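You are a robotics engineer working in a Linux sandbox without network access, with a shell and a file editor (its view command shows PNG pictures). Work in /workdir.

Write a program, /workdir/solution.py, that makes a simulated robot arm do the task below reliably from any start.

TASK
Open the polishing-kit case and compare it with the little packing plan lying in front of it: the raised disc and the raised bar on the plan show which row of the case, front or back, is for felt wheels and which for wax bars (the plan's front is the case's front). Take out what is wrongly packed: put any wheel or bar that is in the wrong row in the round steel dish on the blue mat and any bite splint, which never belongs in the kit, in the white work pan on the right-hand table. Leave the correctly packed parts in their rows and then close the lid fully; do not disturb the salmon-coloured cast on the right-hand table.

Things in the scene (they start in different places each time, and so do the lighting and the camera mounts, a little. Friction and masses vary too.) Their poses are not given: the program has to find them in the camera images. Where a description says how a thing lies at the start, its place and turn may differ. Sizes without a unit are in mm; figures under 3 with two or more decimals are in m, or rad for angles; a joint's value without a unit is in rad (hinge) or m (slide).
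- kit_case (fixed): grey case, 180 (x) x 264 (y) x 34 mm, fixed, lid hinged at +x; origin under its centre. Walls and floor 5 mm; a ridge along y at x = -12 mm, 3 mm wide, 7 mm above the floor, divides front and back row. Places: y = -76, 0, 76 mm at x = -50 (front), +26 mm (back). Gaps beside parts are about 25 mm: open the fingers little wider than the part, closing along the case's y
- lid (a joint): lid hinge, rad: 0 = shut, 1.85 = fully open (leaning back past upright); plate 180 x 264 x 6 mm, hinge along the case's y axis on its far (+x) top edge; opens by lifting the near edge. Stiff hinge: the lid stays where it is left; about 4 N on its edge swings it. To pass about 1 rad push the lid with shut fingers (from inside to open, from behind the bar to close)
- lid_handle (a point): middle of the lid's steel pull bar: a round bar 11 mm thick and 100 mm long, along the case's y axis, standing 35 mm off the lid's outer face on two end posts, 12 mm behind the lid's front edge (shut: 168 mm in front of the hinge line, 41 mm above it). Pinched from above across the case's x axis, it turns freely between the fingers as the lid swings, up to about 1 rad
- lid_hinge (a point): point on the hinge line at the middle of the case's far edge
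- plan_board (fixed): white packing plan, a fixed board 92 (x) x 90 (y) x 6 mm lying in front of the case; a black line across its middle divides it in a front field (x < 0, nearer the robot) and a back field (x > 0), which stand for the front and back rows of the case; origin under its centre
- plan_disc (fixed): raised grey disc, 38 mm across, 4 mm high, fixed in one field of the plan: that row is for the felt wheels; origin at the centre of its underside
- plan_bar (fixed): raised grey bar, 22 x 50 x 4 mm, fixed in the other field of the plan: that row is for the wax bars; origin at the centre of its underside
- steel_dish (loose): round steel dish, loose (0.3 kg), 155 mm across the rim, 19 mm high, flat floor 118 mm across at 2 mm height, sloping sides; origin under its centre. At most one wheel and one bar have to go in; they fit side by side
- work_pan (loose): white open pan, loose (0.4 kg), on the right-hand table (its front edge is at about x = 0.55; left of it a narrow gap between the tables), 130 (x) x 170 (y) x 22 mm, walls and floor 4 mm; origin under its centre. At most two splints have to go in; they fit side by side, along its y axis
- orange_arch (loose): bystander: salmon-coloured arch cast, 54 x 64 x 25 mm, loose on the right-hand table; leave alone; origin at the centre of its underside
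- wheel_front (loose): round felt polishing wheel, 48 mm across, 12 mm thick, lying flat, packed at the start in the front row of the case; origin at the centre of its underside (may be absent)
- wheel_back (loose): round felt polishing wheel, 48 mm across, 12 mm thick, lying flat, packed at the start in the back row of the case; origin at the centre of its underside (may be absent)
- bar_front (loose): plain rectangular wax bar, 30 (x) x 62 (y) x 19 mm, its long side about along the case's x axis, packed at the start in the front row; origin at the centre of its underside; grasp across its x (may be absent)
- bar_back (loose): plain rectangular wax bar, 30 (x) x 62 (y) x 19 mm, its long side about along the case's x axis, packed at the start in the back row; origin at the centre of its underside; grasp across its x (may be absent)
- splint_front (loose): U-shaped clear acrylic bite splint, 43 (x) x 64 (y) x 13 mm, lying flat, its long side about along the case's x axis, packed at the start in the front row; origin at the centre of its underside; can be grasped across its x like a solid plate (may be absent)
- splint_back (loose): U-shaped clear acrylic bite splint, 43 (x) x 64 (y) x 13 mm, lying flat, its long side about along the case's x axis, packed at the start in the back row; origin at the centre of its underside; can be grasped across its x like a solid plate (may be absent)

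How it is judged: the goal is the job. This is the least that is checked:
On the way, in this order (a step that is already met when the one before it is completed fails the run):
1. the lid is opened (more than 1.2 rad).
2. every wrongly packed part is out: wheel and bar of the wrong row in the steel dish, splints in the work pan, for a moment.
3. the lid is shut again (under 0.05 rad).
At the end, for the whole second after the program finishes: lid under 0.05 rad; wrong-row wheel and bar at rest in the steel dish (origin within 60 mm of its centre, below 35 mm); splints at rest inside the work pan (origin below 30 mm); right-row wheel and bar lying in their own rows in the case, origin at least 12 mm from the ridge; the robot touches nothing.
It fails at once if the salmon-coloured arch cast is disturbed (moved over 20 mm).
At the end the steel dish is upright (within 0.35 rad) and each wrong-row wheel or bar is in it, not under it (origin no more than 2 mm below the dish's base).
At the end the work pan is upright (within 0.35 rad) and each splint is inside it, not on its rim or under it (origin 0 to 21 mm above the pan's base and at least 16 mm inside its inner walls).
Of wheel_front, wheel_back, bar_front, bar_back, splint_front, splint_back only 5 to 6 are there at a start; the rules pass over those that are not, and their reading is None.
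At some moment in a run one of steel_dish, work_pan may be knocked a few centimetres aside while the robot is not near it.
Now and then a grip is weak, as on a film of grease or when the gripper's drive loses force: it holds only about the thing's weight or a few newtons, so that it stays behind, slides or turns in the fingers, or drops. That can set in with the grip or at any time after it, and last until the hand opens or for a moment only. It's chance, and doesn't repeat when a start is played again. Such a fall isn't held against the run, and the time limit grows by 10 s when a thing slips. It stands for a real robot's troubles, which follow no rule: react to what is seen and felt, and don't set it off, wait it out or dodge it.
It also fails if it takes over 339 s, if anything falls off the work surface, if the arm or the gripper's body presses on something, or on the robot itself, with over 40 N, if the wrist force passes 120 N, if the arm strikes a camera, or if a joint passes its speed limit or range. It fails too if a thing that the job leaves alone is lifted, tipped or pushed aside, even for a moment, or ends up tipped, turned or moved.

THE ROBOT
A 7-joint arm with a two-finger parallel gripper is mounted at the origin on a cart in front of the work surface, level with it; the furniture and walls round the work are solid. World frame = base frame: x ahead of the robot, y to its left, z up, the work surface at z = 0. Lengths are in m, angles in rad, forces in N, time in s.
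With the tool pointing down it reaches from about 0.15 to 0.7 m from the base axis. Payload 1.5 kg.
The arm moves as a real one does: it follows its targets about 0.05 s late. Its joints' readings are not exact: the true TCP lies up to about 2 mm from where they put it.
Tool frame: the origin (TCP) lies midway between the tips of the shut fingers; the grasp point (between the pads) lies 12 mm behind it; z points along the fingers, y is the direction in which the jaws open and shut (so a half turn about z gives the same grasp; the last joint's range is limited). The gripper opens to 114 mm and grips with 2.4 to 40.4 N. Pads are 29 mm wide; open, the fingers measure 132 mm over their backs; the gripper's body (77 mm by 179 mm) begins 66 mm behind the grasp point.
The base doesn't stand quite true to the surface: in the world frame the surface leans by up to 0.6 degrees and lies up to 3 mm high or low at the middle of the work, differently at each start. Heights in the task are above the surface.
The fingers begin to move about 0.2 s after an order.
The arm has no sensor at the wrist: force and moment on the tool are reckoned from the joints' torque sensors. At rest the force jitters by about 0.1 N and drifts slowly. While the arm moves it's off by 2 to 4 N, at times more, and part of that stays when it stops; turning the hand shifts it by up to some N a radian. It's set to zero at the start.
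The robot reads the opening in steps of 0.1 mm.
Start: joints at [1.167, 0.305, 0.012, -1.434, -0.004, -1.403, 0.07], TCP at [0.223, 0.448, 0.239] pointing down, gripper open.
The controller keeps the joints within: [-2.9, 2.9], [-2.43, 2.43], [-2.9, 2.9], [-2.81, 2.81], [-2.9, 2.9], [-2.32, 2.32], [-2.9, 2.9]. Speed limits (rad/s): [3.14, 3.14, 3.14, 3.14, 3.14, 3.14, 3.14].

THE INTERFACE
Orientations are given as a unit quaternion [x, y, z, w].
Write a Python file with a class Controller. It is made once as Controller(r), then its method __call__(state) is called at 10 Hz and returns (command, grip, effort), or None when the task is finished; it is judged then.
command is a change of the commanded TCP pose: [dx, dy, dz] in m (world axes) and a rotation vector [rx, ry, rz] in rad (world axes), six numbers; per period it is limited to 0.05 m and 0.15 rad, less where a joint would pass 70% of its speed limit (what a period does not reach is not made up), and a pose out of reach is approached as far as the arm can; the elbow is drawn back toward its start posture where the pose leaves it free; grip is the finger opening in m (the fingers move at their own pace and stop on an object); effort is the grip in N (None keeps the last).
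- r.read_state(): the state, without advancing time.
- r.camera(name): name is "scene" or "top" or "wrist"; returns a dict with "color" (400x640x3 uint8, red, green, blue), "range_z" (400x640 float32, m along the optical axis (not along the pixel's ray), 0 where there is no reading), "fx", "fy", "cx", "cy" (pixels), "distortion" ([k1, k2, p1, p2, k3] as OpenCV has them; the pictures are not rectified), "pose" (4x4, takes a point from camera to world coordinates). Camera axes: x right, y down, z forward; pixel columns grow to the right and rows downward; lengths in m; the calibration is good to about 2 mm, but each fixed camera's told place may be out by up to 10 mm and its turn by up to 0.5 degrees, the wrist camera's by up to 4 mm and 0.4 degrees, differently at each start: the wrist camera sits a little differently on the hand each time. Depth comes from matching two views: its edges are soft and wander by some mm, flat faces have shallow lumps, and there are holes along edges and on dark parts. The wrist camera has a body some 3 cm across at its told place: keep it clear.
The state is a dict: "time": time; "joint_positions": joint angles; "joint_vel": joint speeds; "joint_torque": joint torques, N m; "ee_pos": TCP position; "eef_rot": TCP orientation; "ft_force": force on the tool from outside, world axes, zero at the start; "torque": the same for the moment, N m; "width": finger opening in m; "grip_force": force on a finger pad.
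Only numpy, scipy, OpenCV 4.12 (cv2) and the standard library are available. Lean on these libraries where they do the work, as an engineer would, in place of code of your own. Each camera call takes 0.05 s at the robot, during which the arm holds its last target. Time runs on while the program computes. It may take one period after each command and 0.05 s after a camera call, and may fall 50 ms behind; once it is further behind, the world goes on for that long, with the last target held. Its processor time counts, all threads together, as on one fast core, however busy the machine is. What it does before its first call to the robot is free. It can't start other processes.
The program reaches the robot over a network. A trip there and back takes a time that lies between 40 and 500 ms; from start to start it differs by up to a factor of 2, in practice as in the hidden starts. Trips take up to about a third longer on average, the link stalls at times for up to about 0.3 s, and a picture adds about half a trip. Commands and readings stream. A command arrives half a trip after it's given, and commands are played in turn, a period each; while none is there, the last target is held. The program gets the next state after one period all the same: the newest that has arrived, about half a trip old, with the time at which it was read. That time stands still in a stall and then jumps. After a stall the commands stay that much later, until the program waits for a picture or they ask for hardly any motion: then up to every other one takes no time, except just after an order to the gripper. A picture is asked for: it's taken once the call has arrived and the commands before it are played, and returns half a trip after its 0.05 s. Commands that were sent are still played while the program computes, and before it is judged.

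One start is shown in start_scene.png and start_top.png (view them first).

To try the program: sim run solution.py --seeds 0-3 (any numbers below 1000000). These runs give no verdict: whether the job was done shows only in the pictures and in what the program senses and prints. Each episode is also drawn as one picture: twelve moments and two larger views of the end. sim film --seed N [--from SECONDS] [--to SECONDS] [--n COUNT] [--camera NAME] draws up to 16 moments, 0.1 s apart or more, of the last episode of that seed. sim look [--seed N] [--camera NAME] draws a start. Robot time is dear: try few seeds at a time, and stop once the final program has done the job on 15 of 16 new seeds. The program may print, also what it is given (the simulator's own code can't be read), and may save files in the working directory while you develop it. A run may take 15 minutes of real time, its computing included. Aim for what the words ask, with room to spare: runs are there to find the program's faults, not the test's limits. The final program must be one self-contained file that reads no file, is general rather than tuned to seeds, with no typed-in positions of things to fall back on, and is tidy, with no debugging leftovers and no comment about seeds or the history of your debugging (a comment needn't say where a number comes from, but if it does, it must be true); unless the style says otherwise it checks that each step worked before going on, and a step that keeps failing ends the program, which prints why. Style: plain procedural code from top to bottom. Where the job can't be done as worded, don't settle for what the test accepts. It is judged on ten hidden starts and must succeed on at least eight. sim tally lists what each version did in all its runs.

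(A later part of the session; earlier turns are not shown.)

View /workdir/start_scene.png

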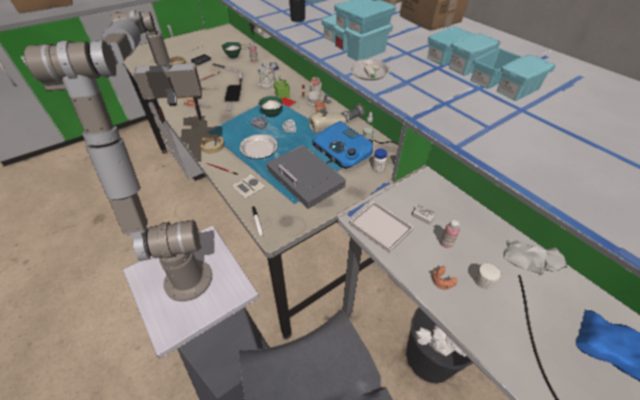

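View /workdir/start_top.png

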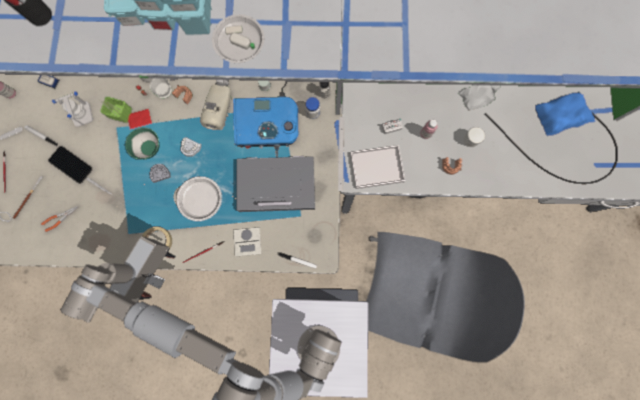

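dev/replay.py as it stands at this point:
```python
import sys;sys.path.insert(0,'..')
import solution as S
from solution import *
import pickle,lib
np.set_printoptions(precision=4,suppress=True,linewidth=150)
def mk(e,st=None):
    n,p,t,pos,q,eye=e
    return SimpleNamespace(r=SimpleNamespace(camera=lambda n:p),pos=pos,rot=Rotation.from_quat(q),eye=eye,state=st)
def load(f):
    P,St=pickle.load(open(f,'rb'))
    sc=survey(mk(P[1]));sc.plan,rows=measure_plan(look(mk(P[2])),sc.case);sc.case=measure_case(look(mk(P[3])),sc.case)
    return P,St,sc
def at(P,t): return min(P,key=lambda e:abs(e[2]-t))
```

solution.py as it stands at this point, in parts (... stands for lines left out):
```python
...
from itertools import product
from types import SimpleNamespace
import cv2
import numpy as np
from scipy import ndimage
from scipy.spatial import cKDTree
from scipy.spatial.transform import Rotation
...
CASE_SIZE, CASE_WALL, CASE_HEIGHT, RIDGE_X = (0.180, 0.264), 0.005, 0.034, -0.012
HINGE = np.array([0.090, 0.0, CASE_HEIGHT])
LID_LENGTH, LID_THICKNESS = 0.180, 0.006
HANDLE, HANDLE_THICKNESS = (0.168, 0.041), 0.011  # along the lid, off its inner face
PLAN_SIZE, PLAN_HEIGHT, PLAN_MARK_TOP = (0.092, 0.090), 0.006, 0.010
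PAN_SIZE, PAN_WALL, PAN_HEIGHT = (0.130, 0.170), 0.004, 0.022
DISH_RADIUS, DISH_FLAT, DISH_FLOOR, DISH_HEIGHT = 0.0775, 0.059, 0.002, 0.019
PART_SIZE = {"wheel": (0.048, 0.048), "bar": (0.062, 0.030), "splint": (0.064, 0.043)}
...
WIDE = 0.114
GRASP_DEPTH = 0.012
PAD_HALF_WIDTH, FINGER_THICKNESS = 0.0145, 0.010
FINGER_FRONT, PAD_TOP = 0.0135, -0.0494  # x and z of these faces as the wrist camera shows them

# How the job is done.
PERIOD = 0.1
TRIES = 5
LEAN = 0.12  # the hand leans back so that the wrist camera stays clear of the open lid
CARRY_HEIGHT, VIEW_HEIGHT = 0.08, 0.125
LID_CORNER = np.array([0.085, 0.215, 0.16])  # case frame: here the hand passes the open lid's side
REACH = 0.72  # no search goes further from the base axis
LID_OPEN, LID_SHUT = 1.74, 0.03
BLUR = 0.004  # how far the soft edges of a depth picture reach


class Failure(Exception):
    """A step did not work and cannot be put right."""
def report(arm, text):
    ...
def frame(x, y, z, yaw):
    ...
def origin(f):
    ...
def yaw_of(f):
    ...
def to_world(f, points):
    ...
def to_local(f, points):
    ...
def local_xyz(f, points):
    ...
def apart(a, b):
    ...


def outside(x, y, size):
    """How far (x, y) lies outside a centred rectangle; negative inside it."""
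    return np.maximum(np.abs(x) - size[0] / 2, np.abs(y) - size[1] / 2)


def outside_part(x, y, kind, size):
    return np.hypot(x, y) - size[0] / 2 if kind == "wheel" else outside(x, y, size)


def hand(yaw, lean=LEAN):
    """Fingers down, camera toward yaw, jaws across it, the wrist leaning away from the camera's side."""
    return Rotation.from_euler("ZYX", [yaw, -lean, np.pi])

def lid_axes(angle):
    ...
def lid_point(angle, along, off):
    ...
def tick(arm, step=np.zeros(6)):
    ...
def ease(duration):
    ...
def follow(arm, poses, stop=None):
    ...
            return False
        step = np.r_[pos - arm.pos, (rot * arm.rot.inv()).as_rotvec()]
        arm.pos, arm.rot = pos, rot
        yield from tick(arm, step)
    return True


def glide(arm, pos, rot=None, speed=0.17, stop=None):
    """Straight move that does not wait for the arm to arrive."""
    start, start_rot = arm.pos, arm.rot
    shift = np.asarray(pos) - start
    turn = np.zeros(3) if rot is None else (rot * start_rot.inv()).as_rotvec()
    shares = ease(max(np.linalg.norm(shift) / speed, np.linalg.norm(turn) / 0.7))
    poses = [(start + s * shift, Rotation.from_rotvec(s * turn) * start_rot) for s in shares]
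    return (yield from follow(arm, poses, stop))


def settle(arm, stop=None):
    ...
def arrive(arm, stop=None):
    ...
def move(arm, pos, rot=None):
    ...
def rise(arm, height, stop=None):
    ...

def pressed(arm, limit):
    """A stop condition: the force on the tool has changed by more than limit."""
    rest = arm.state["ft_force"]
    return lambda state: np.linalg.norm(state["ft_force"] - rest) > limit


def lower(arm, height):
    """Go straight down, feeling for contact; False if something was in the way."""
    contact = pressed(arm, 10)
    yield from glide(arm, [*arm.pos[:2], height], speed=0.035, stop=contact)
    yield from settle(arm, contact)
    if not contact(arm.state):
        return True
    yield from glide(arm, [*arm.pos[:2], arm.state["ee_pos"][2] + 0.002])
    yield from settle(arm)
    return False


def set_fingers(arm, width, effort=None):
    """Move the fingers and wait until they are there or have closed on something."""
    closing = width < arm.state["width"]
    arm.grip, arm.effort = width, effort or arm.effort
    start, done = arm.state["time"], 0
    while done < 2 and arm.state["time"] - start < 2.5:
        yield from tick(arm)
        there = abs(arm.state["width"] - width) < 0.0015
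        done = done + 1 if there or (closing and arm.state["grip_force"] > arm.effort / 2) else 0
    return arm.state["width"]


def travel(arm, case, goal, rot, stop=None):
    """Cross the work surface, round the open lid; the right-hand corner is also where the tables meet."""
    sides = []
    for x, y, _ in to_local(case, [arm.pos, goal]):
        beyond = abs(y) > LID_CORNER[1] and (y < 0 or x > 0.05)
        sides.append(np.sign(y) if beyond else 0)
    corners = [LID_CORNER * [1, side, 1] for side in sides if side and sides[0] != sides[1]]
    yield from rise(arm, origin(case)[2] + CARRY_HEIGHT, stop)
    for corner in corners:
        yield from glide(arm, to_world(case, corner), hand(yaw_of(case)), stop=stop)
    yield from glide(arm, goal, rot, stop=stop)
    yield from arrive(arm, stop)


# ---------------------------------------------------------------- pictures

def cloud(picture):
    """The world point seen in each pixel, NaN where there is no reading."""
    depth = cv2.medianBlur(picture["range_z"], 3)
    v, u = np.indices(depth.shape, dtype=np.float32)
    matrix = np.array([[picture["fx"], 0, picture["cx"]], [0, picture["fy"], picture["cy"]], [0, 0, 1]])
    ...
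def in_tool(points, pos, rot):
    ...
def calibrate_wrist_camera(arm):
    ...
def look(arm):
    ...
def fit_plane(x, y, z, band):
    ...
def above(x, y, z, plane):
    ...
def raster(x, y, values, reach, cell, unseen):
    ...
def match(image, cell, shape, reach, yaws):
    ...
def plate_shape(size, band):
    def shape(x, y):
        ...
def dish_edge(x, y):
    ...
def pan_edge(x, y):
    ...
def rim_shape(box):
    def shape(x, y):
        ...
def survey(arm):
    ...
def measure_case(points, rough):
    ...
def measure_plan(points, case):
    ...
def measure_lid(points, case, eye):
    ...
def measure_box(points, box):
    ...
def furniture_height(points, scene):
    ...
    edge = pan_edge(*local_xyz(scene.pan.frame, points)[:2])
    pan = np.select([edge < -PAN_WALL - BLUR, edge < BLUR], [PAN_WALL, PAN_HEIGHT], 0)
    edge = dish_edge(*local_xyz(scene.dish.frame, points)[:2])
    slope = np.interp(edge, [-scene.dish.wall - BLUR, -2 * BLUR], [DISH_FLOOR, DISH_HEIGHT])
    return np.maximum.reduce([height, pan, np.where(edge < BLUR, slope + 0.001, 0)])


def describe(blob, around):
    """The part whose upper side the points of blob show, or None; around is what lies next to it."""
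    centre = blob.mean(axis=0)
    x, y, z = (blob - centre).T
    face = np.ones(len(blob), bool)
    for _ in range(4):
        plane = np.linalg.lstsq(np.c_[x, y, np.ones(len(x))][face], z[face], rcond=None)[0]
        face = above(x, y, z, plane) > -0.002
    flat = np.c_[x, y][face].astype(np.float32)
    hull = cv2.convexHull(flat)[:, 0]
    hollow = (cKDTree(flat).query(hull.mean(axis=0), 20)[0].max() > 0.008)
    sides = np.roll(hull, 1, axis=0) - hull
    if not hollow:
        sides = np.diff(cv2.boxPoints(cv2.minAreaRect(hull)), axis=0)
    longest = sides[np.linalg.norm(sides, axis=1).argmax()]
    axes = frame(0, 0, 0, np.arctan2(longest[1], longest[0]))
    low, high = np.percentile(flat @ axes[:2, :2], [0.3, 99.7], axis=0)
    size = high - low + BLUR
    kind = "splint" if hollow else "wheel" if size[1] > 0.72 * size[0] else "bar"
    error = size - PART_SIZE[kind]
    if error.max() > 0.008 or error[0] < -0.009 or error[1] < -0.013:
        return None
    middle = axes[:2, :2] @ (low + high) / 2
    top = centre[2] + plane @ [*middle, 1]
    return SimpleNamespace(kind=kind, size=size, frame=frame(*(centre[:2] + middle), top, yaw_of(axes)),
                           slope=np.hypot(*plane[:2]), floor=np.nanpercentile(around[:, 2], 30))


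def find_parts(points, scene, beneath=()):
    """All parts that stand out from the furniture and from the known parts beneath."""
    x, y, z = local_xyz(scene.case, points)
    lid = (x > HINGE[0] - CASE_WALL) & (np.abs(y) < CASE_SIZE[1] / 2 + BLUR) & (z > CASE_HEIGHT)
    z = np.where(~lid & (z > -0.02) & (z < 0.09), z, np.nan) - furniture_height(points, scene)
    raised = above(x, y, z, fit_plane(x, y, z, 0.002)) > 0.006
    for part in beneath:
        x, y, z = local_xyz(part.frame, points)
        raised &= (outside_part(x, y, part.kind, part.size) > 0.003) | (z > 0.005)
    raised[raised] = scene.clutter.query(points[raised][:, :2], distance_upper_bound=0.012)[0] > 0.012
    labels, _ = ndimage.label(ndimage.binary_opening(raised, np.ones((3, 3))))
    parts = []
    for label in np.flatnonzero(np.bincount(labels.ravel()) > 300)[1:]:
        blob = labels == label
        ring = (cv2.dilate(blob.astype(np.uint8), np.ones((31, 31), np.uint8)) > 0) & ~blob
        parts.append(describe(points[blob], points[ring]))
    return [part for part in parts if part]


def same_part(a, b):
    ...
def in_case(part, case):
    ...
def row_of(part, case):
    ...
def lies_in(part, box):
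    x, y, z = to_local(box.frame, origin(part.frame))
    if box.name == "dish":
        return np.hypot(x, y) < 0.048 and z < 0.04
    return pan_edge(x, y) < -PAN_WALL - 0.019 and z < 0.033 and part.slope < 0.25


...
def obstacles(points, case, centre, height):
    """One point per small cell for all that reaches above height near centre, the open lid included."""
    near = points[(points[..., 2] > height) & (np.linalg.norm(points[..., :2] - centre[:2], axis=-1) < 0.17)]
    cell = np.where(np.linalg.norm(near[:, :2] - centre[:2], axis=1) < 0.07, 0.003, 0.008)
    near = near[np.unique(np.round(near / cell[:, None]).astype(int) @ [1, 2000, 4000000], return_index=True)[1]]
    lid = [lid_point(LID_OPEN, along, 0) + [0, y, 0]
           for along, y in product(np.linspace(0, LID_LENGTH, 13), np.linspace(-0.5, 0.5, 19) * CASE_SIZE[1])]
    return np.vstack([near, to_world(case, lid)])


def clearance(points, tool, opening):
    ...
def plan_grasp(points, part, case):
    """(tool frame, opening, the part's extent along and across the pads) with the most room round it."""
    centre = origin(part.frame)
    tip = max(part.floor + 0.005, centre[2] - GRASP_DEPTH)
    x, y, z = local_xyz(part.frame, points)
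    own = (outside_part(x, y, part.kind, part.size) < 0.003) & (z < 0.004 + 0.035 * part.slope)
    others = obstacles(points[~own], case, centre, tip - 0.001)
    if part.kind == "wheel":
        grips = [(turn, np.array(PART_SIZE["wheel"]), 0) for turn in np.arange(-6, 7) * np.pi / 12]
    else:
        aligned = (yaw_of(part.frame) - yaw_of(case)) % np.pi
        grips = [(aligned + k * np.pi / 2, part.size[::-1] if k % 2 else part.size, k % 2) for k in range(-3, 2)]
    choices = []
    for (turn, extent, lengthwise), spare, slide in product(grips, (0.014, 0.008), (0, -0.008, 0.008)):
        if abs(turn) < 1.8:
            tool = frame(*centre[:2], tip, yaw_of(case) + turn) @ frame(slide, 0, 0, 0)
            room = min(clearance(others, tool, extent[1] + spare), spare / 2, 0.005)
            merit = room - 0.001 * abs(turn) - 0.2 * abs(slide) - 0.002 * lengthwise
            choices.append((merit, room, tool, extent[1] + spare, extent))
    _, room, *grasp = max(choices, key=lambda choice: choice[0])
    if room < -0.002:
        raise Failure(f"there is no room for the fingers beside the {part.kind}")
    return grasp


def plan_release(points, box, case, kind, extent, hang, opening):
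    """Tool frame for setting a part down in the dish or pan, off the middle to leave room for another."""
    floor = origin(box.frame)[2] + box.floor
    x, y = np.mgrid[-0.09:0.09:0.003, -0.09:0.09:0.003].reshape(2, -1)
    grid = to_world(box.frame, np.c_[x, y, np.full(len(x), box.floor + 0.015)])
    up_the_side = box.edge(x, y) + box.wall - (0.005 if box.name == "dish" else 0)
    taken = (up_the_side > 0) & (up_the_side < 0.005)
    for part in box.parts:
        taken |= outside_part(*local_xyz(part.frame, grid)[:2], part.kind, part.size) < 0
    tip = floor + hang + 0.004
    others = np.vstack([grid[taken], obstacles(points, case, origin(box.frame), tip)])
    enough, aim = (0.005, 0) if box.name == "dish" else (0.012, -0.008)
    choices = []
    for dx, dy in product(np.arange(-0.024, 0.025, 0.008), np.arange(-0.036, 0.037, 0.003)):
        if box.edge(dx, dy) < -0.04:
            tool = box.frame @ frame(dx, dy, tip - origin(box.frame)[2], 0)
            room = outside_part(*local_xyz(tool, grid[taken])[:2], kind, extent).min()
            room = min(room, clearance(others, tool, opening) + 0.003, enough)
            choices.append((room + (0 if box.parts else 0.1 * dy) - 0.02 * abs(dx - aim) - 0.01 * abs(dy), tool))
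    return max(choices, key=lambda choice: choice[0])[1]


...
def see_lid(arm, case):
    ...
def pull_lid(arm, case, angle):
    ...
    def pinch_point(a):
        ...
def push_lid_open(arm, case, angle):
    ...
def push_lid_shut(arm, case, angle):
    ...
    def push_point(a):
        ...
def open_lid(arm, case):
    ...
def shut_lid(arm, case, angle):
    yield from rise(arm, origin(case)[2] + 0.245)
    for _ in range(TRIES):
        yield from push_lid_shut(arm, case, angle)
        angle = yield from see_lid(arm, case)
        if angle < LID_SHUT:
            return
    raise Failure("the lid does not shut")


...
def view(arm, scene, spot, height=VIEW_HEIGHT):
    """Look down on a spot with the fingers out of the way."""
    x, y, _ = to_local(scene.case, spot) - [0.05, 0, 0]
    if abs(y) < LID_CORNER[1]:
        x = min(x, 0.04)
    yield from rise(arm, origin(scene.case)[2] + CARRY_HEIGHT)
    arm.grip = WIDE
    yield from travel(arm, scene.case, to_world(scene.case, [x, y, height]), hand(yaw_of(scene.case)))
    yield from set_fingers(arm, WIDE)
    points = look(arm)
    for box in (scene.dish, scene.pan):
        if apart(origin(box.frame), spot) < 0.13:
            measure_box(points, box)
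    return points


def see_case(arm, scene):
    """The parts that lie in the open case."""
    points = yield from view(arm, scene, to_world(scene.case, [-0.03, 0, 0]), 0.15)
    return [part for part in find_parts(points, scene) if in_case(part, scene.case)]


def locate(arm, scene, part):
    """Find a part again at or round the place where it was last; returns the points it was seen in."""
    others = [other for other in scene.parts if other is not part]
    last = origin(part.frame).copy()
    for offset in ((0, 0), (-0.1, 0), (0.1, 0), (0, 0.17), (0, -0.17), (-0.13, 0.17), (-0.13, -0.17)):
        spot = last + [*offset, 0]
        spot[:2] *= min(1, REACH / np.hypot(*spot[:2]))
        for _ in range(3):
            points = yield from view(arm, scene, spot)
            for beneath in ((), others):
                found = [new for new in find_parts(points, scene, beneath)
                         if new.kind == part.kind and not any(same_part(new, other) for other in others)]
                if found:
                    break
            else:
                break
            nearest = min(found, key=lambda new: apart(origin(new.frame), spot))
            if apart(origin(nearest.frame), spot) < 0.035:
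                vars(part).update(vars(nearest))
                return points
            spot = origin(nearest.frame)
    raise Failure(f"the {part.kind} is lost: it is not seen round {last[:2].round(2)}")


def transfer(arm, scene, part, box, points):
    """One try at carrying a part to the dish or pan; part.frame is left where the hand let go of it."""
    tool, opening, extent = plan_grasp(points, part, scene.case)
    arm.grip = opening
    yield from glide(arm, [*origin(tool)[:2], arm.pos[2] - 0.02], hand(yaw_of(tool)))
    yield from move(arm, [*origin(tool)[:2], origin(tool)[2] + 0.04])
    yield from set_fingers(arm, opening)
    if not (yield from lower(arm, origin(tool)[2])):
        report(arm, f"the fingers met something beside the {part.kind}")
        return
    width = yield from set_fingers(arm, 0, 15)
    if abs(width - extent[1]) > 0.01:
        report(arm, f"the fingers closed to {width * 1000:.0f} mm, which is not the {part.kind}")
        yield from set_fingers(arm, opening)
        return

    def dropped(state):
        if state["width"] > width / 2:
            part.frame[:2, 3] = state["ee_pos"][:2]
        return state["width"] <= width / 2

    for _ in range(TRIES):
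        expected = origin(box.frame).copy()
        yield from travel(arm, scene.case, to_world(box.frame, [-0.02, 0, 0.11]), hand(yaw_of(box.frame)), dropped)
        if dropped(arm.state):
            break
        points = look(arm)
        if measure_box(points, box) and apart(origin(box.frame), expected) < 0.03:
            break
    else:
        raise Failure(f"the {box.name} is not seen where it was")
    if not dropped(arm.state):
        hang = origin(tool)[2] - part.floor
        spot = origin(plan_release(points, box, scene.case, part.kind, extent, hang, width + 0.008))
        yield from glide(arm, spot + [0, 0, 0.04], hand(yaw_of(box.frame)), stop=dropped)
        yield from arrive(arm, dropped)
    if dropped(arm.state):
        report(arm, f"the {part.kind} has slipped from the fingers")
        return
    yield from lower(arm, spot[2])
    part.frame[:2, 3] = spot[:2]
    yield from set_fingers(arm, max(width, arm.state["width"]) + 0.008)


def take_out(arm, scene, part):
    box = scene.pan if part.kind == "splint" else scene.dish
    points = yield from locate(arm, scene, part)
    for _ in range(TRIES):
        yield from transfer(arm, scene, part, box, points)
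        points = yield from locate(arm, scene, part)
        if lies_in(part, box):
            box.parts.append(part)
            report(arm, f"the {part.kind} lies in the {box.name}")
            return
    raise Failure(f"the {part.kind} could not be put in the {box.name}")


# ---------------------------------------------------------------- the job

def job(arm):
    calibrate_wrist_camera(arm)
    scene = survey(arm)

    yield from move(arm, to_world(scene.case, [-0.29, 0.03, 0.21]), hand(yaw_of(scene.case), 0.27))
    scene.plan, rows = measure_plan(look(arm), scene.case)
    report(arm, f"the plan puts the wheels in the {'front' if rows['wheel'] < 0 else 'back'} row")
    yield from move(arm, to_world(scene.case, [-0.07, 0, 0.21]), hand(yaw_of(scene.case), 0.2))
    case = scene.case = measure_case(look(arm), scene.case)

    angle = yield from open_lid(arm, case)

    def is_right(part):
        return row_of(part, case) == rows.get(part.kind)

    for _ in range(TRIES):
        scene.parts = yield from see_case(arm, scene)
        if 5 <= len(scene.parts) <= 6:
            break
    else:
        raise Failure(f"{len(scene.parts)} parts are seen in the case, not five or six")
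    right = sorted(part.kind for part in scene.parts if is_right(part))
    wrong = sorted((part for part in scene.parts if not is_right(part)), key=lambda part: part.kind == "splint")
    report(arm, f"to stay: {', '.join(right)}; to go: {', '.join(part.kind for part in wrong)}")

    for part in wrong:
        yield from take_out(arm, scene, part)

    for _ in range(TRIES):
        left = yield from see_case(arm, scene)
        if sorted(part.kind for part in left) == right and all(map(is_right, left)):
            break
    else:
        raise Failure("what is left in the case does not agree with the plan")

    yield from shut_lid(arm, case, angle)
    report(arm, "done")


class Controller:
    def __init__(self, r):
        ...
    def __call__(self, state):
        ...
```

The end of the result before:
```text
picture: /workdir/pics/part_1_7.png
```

```bash
cd /workdir; python3 - <<'E'
s=open('solution.py').read()
def rep(a,b):
    global s
    assert s.count(a)==1,a
    s=s.replace(a,b)
def between(a,b,new):
    global s
    i=s.index(a);j=s.index(b,i);s=s[:i]+new+s[j:]
rep('''CARRY_HEIGHT, VIEW_HEIGHT = 0.08, 0.125
LID_CORNER = np.array([0.085, 0.215, 0.16])  # case frame: here the hand passes the open lid's side
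''','''SPEED, CARRY_SPEED = 0.17, 0.12
CARRY_HEIGHT, VIEW_HEIGHT = 0.07, 0.125
LID_CORNER = np.array([0.085, 0.215, 0.16])  # case frame: here the hand passes the open lid's side
LOW_PASS = ((0.02, -0.13), (0.12, -0.23))  # case frame: a hand turned by 45 degrees gets past low down
''')
rep("speed=0.17, stop=None","speed=SPEED, stop=None")
rep('''def outside_part(x, y, kind, size):
    return np.hypot(x, y) - size[0] / 2 if kind == "wheel" else outside(x, y, size)
''','''def outside_part(x, y, part, size):
    return np.hypot(x, y) - size[0] / 2 if part.round else outside(x, y, size)
''')
s=s.replace("part.kind, part.size)","part, part.size)")
rep("def plan_release(points, box, case, kind, extent,","def plan_release(points, box, case, held, extent,")
rep("[:2], kind, extent).min()","[:2], held, extent).min()")
rep("plan_release(points, box, scene.case, part.kind,","plan_release(points, box, scene.case, part,")
between("def travel(","# ---------------------------------------------------------------- pictures",'''def travel(arm, case, goal, rot, speed=SPEED, stop=None):
    """Cross the work surface, round the open lid."""
    sides = []
    for x, y, _ in to_local(case, [arm.pos, goal]):
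        beyond = abs(y) > LID_CORNER[1] and (y < 0 or x > 0.05)
        sides.append(np.sign(y) if beyond else 0)
    corners = [LID_CORNER * [1, side, 1] for side in sides if side and sides[0] != sides[1]]
    for corner in corners:
        yield from glide(arm, to_world(case, corner), hand(yaw_of(case)), speed, stop)
    yield from glide(arm, goal, rot, speed, stop)
    yield from arrive(arm, stop)


''')
between("def describe(","def find_parts",'''def describe(blob, around):
    """The thing whose upper side the points of blob show; its kind is None if it looks like no part."""
    centre = blob.mean(axis=0)
    x, y, z = (blob - centre).T
    face = np.ones(len(blob), bool)
    for _ in range(4):
        plane = np.linalg.lstsq(np.c_[x, y, np.ones(len(x))][face], z[face], rcond=None)[0]
        face = above(x, y, z, plane) > -0.002
    flat = np.c_[x, y][face].astype(np.float32)
    hull = cv2.convexHull(flat)[:, 0]
    rectangle = cv2.minAreaRect(hull)
    hollow = cKDTree(flat).query(rectangle[0], 20)[0].max() > 0.008
    outline = hull if hollow else cv2.boxPoints(rectangle)  # a splint's longest side spans its open end
    sides = np.roll(outline, 1, axis=0) - outline
    longest = sides[np.linalg.norm(sides, axis=1).argmax()]
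    axes = frame(0, 0, 0, np.arctan2(longest[1], longest[0]))
    low, high = np.percentile(flat @ axes[:2, :2], [0.3, 99.7], axis=0)
    size = high - low + BLUR
    kind = "splint" if hollow else "wheel" if size[1] > 0.72 * size[0] else "bar"
    error = size - PART_SIZE[kind]
    if error.max() > 0.008 or error[0] < -0.009 or error[1] < -0.013:
        kind = None
    middle = axes[:2, :2] @ (low + high) / 2
    top, slope = centre[2] + plane @ [*middle, 1], np.hypot(*plane[:2])
    return SimpleNamespace(kind=kind, size=size, frame=frame(*(centre[:2] + middle), top, yaw_of(axes)),
                           round=kind == "wheel" and slope < 0.25, uphill=plane[:2], slope=slope,
                           floor=np.nanpercentile(around[:, 2], 30))


''')
rep('''"""All parts that stand out from''','''"""All things of about a part's size that stand out from''')
rep("return [part for part in parts if part]","return [part for part in parts if 0.024 < part.size[0] < 0.075 and part.size[1] > 0.01]")
rep("return np.hypot(x, y) < 0.048 and z < 0.04","return np.hypot(x, y) < 0.048 and z < 0.055")
rep('''    lid = [lid_point(LID_OPEN, along, 0) + [0, y, 0]
           for along, y in product(np.linspace(0, LID_LENGTH, 13), np.linspace(-0.5, 0.5, 19) * CASE_SIZE[1])]
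''','''    lid = [lid_point(angle, along, 0) + [0, y * CASE_SIZE[1], 0] for angle, along, y
           in product((LID_OPEN, 1.88), np.linspace(0, LID_LENGTH, 13), np.linspace(-0.5, 0.5, 19))]
''')
rep('''    if part.kind == "wheel":
        grips''','''    if part.round:
        grips''')
rep('''            merit = room - 0.001 * abs(turn) - 0.2 * abs(slide) - 0.002 * lengthwise
''','''            askew = abs(part.uphill @ tool[:2, 1])
            merit = room - 0.001 * abs(turn) - 0.2 * abs(slide) - 0.002 * lengthwise - 0.008 * askew
''')
rep('''    if abs(y) < LID_CORNER[1]:
        x = min(x, 0.04)
''','''    if x > 0.04 and abs(y) < LID_CORNER[1]:
        x = 0.04
    elif x > 0.04 and abs(y) < LID_CORNER[1] + 0.03:
        height = LID_CORNER[2]
''')
between("def see_case(","def take_out(",'''def see_case(arm, scene):
    """The parts that lie in the open case."""
    for shift in (0, 0.015, -0.015):
        points = yield from view(arm, scene, to_world(scene.case, [-0.025, shift, 0]), 0.155)
        parts = [part for part in find_parts(points, scene) if in_case(part, scene.case)]
        if all(part.kind for part in parts):
            return parts
    raise Failure("something in the case looks like none of the parts")


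def locate(arm, scene, part):
    """Find a part again at or round the place where it was last; returns the points it was seen in.

    If nothing of its shape is there, a stray thing of its size is taken for the part standing on edge.
    """
    others = [other for other in scene.parts if other is not part]
    last = origin(part.frame).copy()
    offsets = ((0, 0), (-0.1, 0), (0, 0.17), (0.1, 0), (0, -0.17))
    for kinds, offset in product(([part.kind], [None, *PART_SIZE]), offsets):
        spot = last + [*offset, 0]
        spot[:2] *= min(1, REACH / np.hypot(*spot[:2]))
        for _ in range(3):
            points = yield from view(arm, scene, spot)
            found = [] if None in kinds else find_parts(points, scene)
            found = [new for new in found if new.kind in kinds and not any(same_part(new, old) for old in others)]
            found = found or [new for new in find_parts(points, scene, others) if new.kind in kinds]
            if not found:
                break
            nearest = min(found, key=lambda new: apart(origin(new.frame), spot))
            if apart(origin(nearest.frame), spot) < 0.035:
                vars(part).update(vars(nearest), kind=part.kind)
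                return points
            spot = origin(nearest.frame)
    raise Failure(f"the {part.kind} is lost: it is not seen round {last[:2].round(2)}")


def carry(arm, case, box, dropped):
    """Take the held part over the dish or pan, low and slowly; the points seen there, None if it fell."""
    yield from rise(arm, origin(case)[2] + CARRY_HEIGHT, dropped)
    x, y, _ = to_local(case, arm.pos)
    if box.name == "pan" and x < 0.05 and y > LOW_PASS[0][1]:
        for point in LOW_PASS:
            goal = to_world(case, [*point, CARRY_HEIGHT])
            yield from glide(arm, goal, hand(yaw_of(case) + np.pi / 4), CARRY_SPEED, dropped)
    height = 0.09
    for _ in range(TRIES):
        expected = origin(box.frame).copy()
        goal = to_world(box.frame, [-0.015, 0, height])
        yield from travel(arm, case, goal, hand(yaw_of(box.frame)), CARRY_SPEED, dropped)
        if dropped(arm.state):
            return None
        points = look(arm)
        if not measure_box(points, box):
            height += 0.04
        elif apart(origin(box.frame), expected) < 0.03:
            return points
        else:
            report(arm, f"the {box.name} has been moved")
    raise Failure(f"the {box.name} is not seen where it was")


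def transfer(arm, scene, part, box, points):
    """One try at moving a part to the dish or pan; part.frame is left where the hand let go of it."""
    tool, opening, extent = plan_grasp(points, part, scene.case)
    arm.grip = opening
    yield from glide(arm, [*origin(tool)[:2], arm.pos[2] - 0.02], hand(yaw_of(tool)))
    yield from move(arm, [*origin(tool)[:2], origin(tool)[2] + 0.04])
    yield from set_fingers(arm, opening)
    if not (yield from lower(arm, origin(tool)[2])):
        report(arm, f"the fingers met something beside the {part.kind}")
        return
    width = yield from set_fingers(arm, 0, 15)
    if width < 0.006 or abs(width - extent[1]) > 0.01:
        report(arm, f"the fingers closed to {width * 1000:.0f} mm, which is not the {part.kind}")
        yield from set_fingers(arm, opening)
        return

    def dropped(state):
        if state["width"] > width / 2:
            part.frame[:2, 3] = state["ee_pos"][:2]
        return state["width"] <= width / 2

    points = yield from carry(arm, scene.case, box, dropped)
    if points is not None:
        hang = origin(tool)[2] - part.floor
        spot = origin(plan_release(points, box, scene.case, part, extent, hang, width + 0.008))
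        yield from glide(arm, spot + [0, 0, 0.04], hand(yaw_of(box.frame)), CARRY_SPEED, dropped)
        yield from arrive(arm, dropped)
        yield from lower(arm, spot[2], dropped)
    if dropped(arm.state):
        report(arm, f"the {part.kind} has slipped from the fingers")
    else:
        yield from set_fingers(arm, max(width, arm.state["width"]) + 0.008)


''')
between("def lower(","def set_fingers",'''def lower(arm, height, stop=None):
    """Go straight down, feeling for contact; False if something was in the way."""
    contact = pressed(arm, 10)
    yield from glide(arm, [*arm.pos[:2], height], speed=0.035,
                     stop=lambda state: contact(state) or (stop and stop(state)))
    yield from settle(arm, contact)
    if not contact(arm.state):
        return True
    yield from glide(arm, [*arm.pos[:2], arm.state["ee_pos"][2] + 0.002])
    yield from settle(arm)
    return False


''')
between("    for _ in range(TRIES):\n        scene.parts = yield from see_case","    yield from shut_lid",'''    scene.parts = yield from see_case(arm, scene)
    if not 5 <= len(scene.parts) <= 6:
        raise Failure(f"{len(scene.parts)} parts are seen in the case, not five or six")
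    right = sorted(part.kind for part in scene.parts if is_right(part))
    wrong = sorted((part for part in scene.parts if not is_right(part)), key=lambda part: part.kind == "splint")
    report(arm, f"to stay: {', '.join(right)}; to go: {', '.join(part.kind for part in wrong)}")

    for part in wrong:
        yield from take_out(arm, scene, part)

    left = yield from see_case(arm, scene)
    if sorted(part.kind for part in left) != right or not all(map(is_right, left)):
        raise Failure("what is left in the case does not agree with the plan")

''')
open('solution.py','w').write(s)
E
cd dev; python3 - <<'E'
from replay import *
import glob
for f in sorted(glob.glob('r_*.pkl')+glob.glob('old/r_*.pkl')):
    P,St,sc=load(f);print(f)
    for e in P[6:-1]:
        pts=look(mk(e))
        for b in(sc.dish,sc.pan):
            if apart(origin(b.frame),e[3])<.13: 
                if not measure_box(pts,b):print('   no',b.name)
        print('  %.1f'%e[2],' '.join('%s%s(%.0f,%.0f)'%(p.kind,'*'*int(in_case(p,sc.case)),*(p.size*1e3)) for p in find_parts(pts,sc)))
E
python3 - <<'E'
import sys;sys.path.insert(0,'/workdir')
from solution import *
lid=np.array([lid_point(a,r,n)+[0,y,0] for a in(1.78,1.85) for r in np.linspace(0,.18,37) for n in(0,.006) for y in np.linspace(-.132,.132,45)])
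def d(p,yaw):
    q=hand(yaw).inv().apply(lid-p)
    def bx(c,h): return np.linalg.norm(np.maximum(np.abs(q-c)-h,0),axis=1).min()
    return bx([0,0,-.128],[.0385,.09,.05]),bx([.075,.025,-.165],[.015]*3),bx([0,0,-.04],[.033,.035,.045])
for st in([.026,.076],[.026,0],[.026,-.076],[-.05,.076]):
  for pan in([.15,-.27,.3],[.05,-.44,-.1],[.18,-.33,.0]):
    W=[(*st,.07,0),(*LOW_PASS[0],.07,np.pi/4),(*LOW_PASS[1],.07,np.pi/4),(pan[0],pan[1],.085,pan[2])]
    print(st,pan,[ (np.min([d((w:=np.array(a)+s*(np.array(b)-a))[:3],w[3]) for s in np.linspace(0,1,21)],0)*1e3).round() for a,b in zip(W,W[1:])])
E
```

```text
old/r_219433949.pkl
  35.2 None(65,14) splint*(64,44) bar*(62,31) bar*(62,30) splint*(65,45) wheel*(46,46) None(74,17) None(67,15)
  36.5 splint*(64,45) bar*(62,32) bar*(61,30) splint*(64,45) wheel*(48,47) None(51,11) None(61,15)
  43.8 bar*(62,32) splint*(63,44)
  49.5 None*(39,33) splint*(64,45) bar(61,30)
  52.7 None(44,13) splint*(64,43) bar*(62,31) splint*(64,45) None*(48,32)
  60.6 
  66.3 splint(63,43)
  71.2 bar*(61,32) splint*(63,44) wheel*(48,48) None(44,10)
  79.7 None(50,18)
  86.0 splint(64,43) splint(65,46)
  91.0 bar*(62,31) wheel*(47,46) None(40,19) None(66,14)
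old/r_219435254.pkl
  34.6 bar*(63,31) wheel*(48,47) splint*(65,44) bar*(60,30) wheel*(48,47)
  36.2 bar*(63,31) wheel*(48,47) None(53,15) bar*(63,32) splint*(64,44) None*(50,31)
  42.8 None(29,12) None(56,12) splint*(64,44) None*(41,16)
  48.2 None(54,11) splint*(64,45) wheel(47,47) None(38,18)
  51.3 bar*(63,31) bar*(62,31) splint*(64,46) wheel*(48,47)
  58.4 None(52,10) splint*(64,47) None*(45,20) None(49,27)
  64.2 None*(52,32) splint*(63,44) wheel*(49,47) bar(62,31) wheel(49,46) None(58,10) None(26,13)
  66.2 bar*(63,32) splint*(63,45) wheel*(48,47) bar(62,33) wheel(48,49) None(46,12)
  75.0 
  76.5 
  82.0 splint(64,44)
  86.7 bar*(64,31) wheel*(48,47) bar(63,33)
old/r_219488074.pkl
  34.3 splint*(64,44) bar*(62,32) wheel*(47,48) splint*(63,44) wheel*(49,47)
  35.8 splint*(63,45) bar*(62,31) wheel*(48,49) splint*(65,43) wheel*(49,48) bar(58,22)
  42.2 splint*(63,45) wheel*(49,48)
  48.1 None*(29,15) bar(62,32) None*(33,16) wheel*(49,46)
  50.3 splint*(63,45) wheel*(48,47) bar(64,32) splint*(63,45) wheel*(47,47)
  56.8 splint*(65,45) None(48,32)
  62.6 splint*(63,45) bar(62,31) wheel(47,46)
  64.9 splint*(64,45) wheel*(49,47) wheel(47,41) None*(33,14)
  73.2 
  74.7 None*(49,27)
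  80.7 splint(63,45) wheel*(48,48)
  84.5 wheel*(48,48) splint*(64,45) None(72,14)
  92.3 None(51,18) None*(44,22)
  98.3 splint(63,45) splint(63,45)
  103.7 bar(55,20) wheel*(48,48) wheel(49,48) None(59,15)
old/r_219492528.pkl
  33.9 splint*(64,45) bar*(63,32) wheel*(48,47) splint*(63,44) bar*(61,31) wheel*(48,46)
  35.4 splint*(63,45) bar*(61,31) wheel*(48,47) splint*(64,45) bar*(63,31) None*(49,29)
  42.1 bar*(61,31) splint*(65,45) bar*(63,17) None(30,10)
  47.5 bar*(62,32) wheel(47,47) splint*(63,44) bar*(62,23) None(57,13) bar(66,26)
  50.2 splint*(63,43) bar*(62,32) splint*(63,45) bar*(62,31) wheel*(46,46)
  57.1 bar*(62,32) None(49,26) splint*(64,43)
  62.5 bar*(61,32) bar(62,32) wheel(47,46) splint*(64,45) None*(39,16) None(35,11)
  65.2 splint*(62,45) bar*(62,32) None*(46,19) wheel*(48,48)
  73.2 
  74.4 
  79.9 splint(63,44) None*(38,14)
  85.3 bar*(63,31) bar(63,32) wheel(50,47) splint*(63,46) wheel*(48,46)
  94.3 None(51,18)
  100.0 splint(64,44) splint(64,44)
  105.1 bar*(63,31) bar(61,33) wheel*(47,46)
r_220044064.pkl
  36.1 bar*(62,31) splint*(63,44) wheel*(47,47) splint*(63,44) bar*(62,30) wheel*(47,47)
  37.5 splint*(62,44) bar*(62,31) wheel*(47,47) splint*(64,44) bar*(62,32) None*(48,26)
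  44.2 bar*(62,32) splint*(64,44) bar*(62,31) wheel(48,47)
  47.1 bar*(62,31) splint*(65,45) bar*(61,31) wheel(48,48)
  48.7 bar*(63,31) bar*(62,32) splint*(63,45) wheel(47,47)
  50.6 bar*(60,31) splint*(63,45) splint*(62,44) bar*(62,31) wheel*(48,47) wheel(48,48)
  56.9 bar*(62,31) splint*(64,45) None(28,13)
  64.0 bar*(62,32) bar(62,31) wheel(47,47) None*(28,15)
  67.1 splint*(63,44) bar*(61,32) splint*(64,46) wheel*(48,48)
  74.8 
  76.2 bar(63,33)
  78.3 splint(65,45)
  83.9 bar*(64,31) splint*(63,44) wheel*(48,47) None(48,23)
  92.6 bar(56,22)
  99.0 splint(62,45) splint(64,43)
  104.1 bar*(62,31) wheel*(48,46) wheel(47,44)
r_220065301.pkl
  35.5 bar*(62,31) splint*(63,44) wheel*(48,46) bar*(62,31) splint*(63,42) wheel*(47,47) None(42,17) None(49,18)
  37.3 bar*(62,31) splint*(62,45) wheel*(48,47) splint*(65,44) None*(35,32) wheel*(47,47)
  45.2 splint*(62,45) bar*(61,32)
  46.8 None*(31,12) bar*(62,32) wheel*(48,41)
  52.3 bar*(64,31) None*(44,22) bar(62,31)
  55.1 splint*(65,44) wheel*(48,48) splint*(63,44) bar*(61,31) wheel*(47,47)
  62.1 None*(33,13) bar*(62,31) None(47,32) None(69,10)
  69.7 bar*(59,31) bar(56,18)
  72.1 splint*(63,44) wheel*(47,46) bar*(63,30) splint*(65,44)
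  80.6 
  86.2 splint(64,45)
  90.3 wheel*(48,47) splint*(64,44) bar*(62,31)
  99.9 splint(63,45)
  102.2 bar(53,21)
  104.7 splint(64,45)
  107.3 splint(63,45) wheel*(49,46)
  110.5 splint(64,46)
  114.5 wheel*(48,48)
r_220100529.pkl
  35.7 bar*(62,31) splint*(64,45) bar*(61,30) splint*(65,45) wheel*(47,46)
  37.0 bar*(63,31) splint*(65,47) bar*(61,30) splint*(63,44) wheel*(47,46)
  44.1 bar*(59,29) splint*(64,45)
  50.0 None*(46,17) splint*(63,44) bar(61,31)
  52.6 splint*(64,44) bar*(61,32) splint*(64,45) wheel*(48,48) None(42,28)
  59.9 bar*(62,32) splint*(64,45) splint*(64,45) None*(44,17)
  61.4 bar*(60,32) splint*(63,45) splint*(64,44) wheel*(48,48) None(44,32)
  70.7 
  76.4 splint(64,45) bar*(63,21)
  81.0 bar*(62,32) splint*(63,44) wheel*(48,48) bar(61,21)
  82.9 bar*(57,25) wheel*(49,36) None(58,16) None(70,16)
  85.2 bar*(63,32) splint*(64,43) wheel*(49,48)
  86.7 bar*(62,31) splint*(62,45) wheel*(48,48) bar(61,20)
  96.3 splint(64,45) None(50,25)
  98.2 bar(57,28) splint(65,45)
  101.3 splint(64,44) splint(64,43) bar*(61,31)
  113.5 None(38,15)
  119.6 splint(63,43) splint(63,44)
  124.1 bar*(63,31) wheel*(47,47)
r_220328332.pkl
  34.5 bar*(63,32) splint*(62,45) wheel*(47,47) bar*(62,31) splint*(63,45) wheel*(48,47)
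  36.5 bar*(62,31) splint*(65,46) wheel*(47,47) splint*(64,45) None*(38,33) wheel*(49,47)
  44.4 bar*(61,22) splint*(63,45) wheel*(47,47) splint*(66,42) bar*(63,31) wheel*(49,47)
  46.6 bar*(62,21) splint*(63,46) wheel*(47,47) splint*(64,41) None*(46,32) wheel*(49,48)
  54.3 splint*(64,44) None*(48,25) None*(25,14) bar*(62,32) None*(33,15)
  55.8 splint*(64,37) bar*(63,32)
  62.1 bar(62,21) None*(61,14)
  66.4 splint*(65,46) wheel*(48,48) splint*(64,45) bar*(62,31) wheel*(48,47)
  75.5 splint*(63,43) bar(62,22) wheel(48,47) bar*(63,33)
  77.8 splint*(64,44) wheel*(49,48) bar(63,22) bar*(62,31) splint*(63,46) wheel(48,47)
  87.7 splint*(63,36) None(52,21) bar*(63,32)
  93.6 splint*(64,45) bar(61,22) wheel(47,47) bar*(63,32)
  96.2 splint*(64,44) wheel*(48,47) None(48,28) None*(39,15) bar*(63,31)
  98.1 bar*(56,25) wheel*(48,37) None(42,16) bar*(61,31) splint*(64,45)
  100.2 splint*(66,45) wheel*(48,37) wheel(48,38) bar*(60,31) None*(36,16)
  102.0 splint*(65,45) wheel*(47,47) None(48,28) None*(37,15) bar*(63,32)
  111.8 splint(64,43)
  113.9 splint(64,43)
  116.0 splint(65,47)
  118.2 splint(64,44)
  130.2 
  136.9 splint(64,45)
  143.3 wheel*(48,48) splint*(65,44) bar*(61,31)
  152.2 splint(63,45) splint(63,45) None*(49,29)
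  154.3 splint(65,43) splint(63,45) wheel*(49,48)
  167.1 bar(63,36)
  173.8 splint(65,45) splint(63,44)
  180.2 wheel*(48,47) bar*(62,32)
[0.026, 0.076] [0.15, -0.27, 0.3] [array([20., 30., 28.]), array([37., 20., 20.]), array([25., 68., 51.])]
[0.026, 0.076] [0.05, -0.44, -0.1] [array([20., 30., 28.]), array([37., 20., 20.]), array([37., 68., 51.])]
[0.026, 0.076] [0.18, -0.33, 0.0] [array([20., 30., 28.]), array([37., 20., 20.]), array([31., 68., 51.])]
[0.026, 0] [0.15, -0.27, 0.3] [array([29., 30., 28.]), array([37., 20., 20.]), array([25., 68., 51.])]
[0.026, 0] [0.05, -0.44, -0.1] [array([29., 30., 28.]), array([37., 20., 20.]), array([37., 68., 51.])]
[0.026, 0] [0.18, -0.33, 0.0] [array([29., 30., 28.]), array([37., 20., 20.]), array([31., 68., 51.])]
[0.026, -0.076] [0.15, -0.27, 0.3] [array([37., 30., 28.]), array([37., 20., 20.]), array([25., 68., 51.])]
[0.026, -0.076] [0.05, -0.44, -0.1] [array([37., 30., 28.]), array([37., 20., 20.]), array([37., 68., 51.])]
[0.026, -0.076] [0.18, -0.33, 0.0] [array([37., 30., 28.]), array([37., 20., 20.]), array([31., 68., 51.])]
[-0.05, 0.076] [0.15, -0.27, 0.3] [array([33., 35., 28.]), array([37., 20., 20.]), array([25., 68., 51.])]
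[-0.05, 0.076] [0.05, -0.44, -0.1] [array([33., 35., 28.]), array([37., 20., 20.]), array([37., 68., 51.])]
[-0.05, 0.076] [0.18, -0.33, 0.0] [array([33., 35., 28.]), array([37., 20., 20.]), array([31., 68., 51.])]
```

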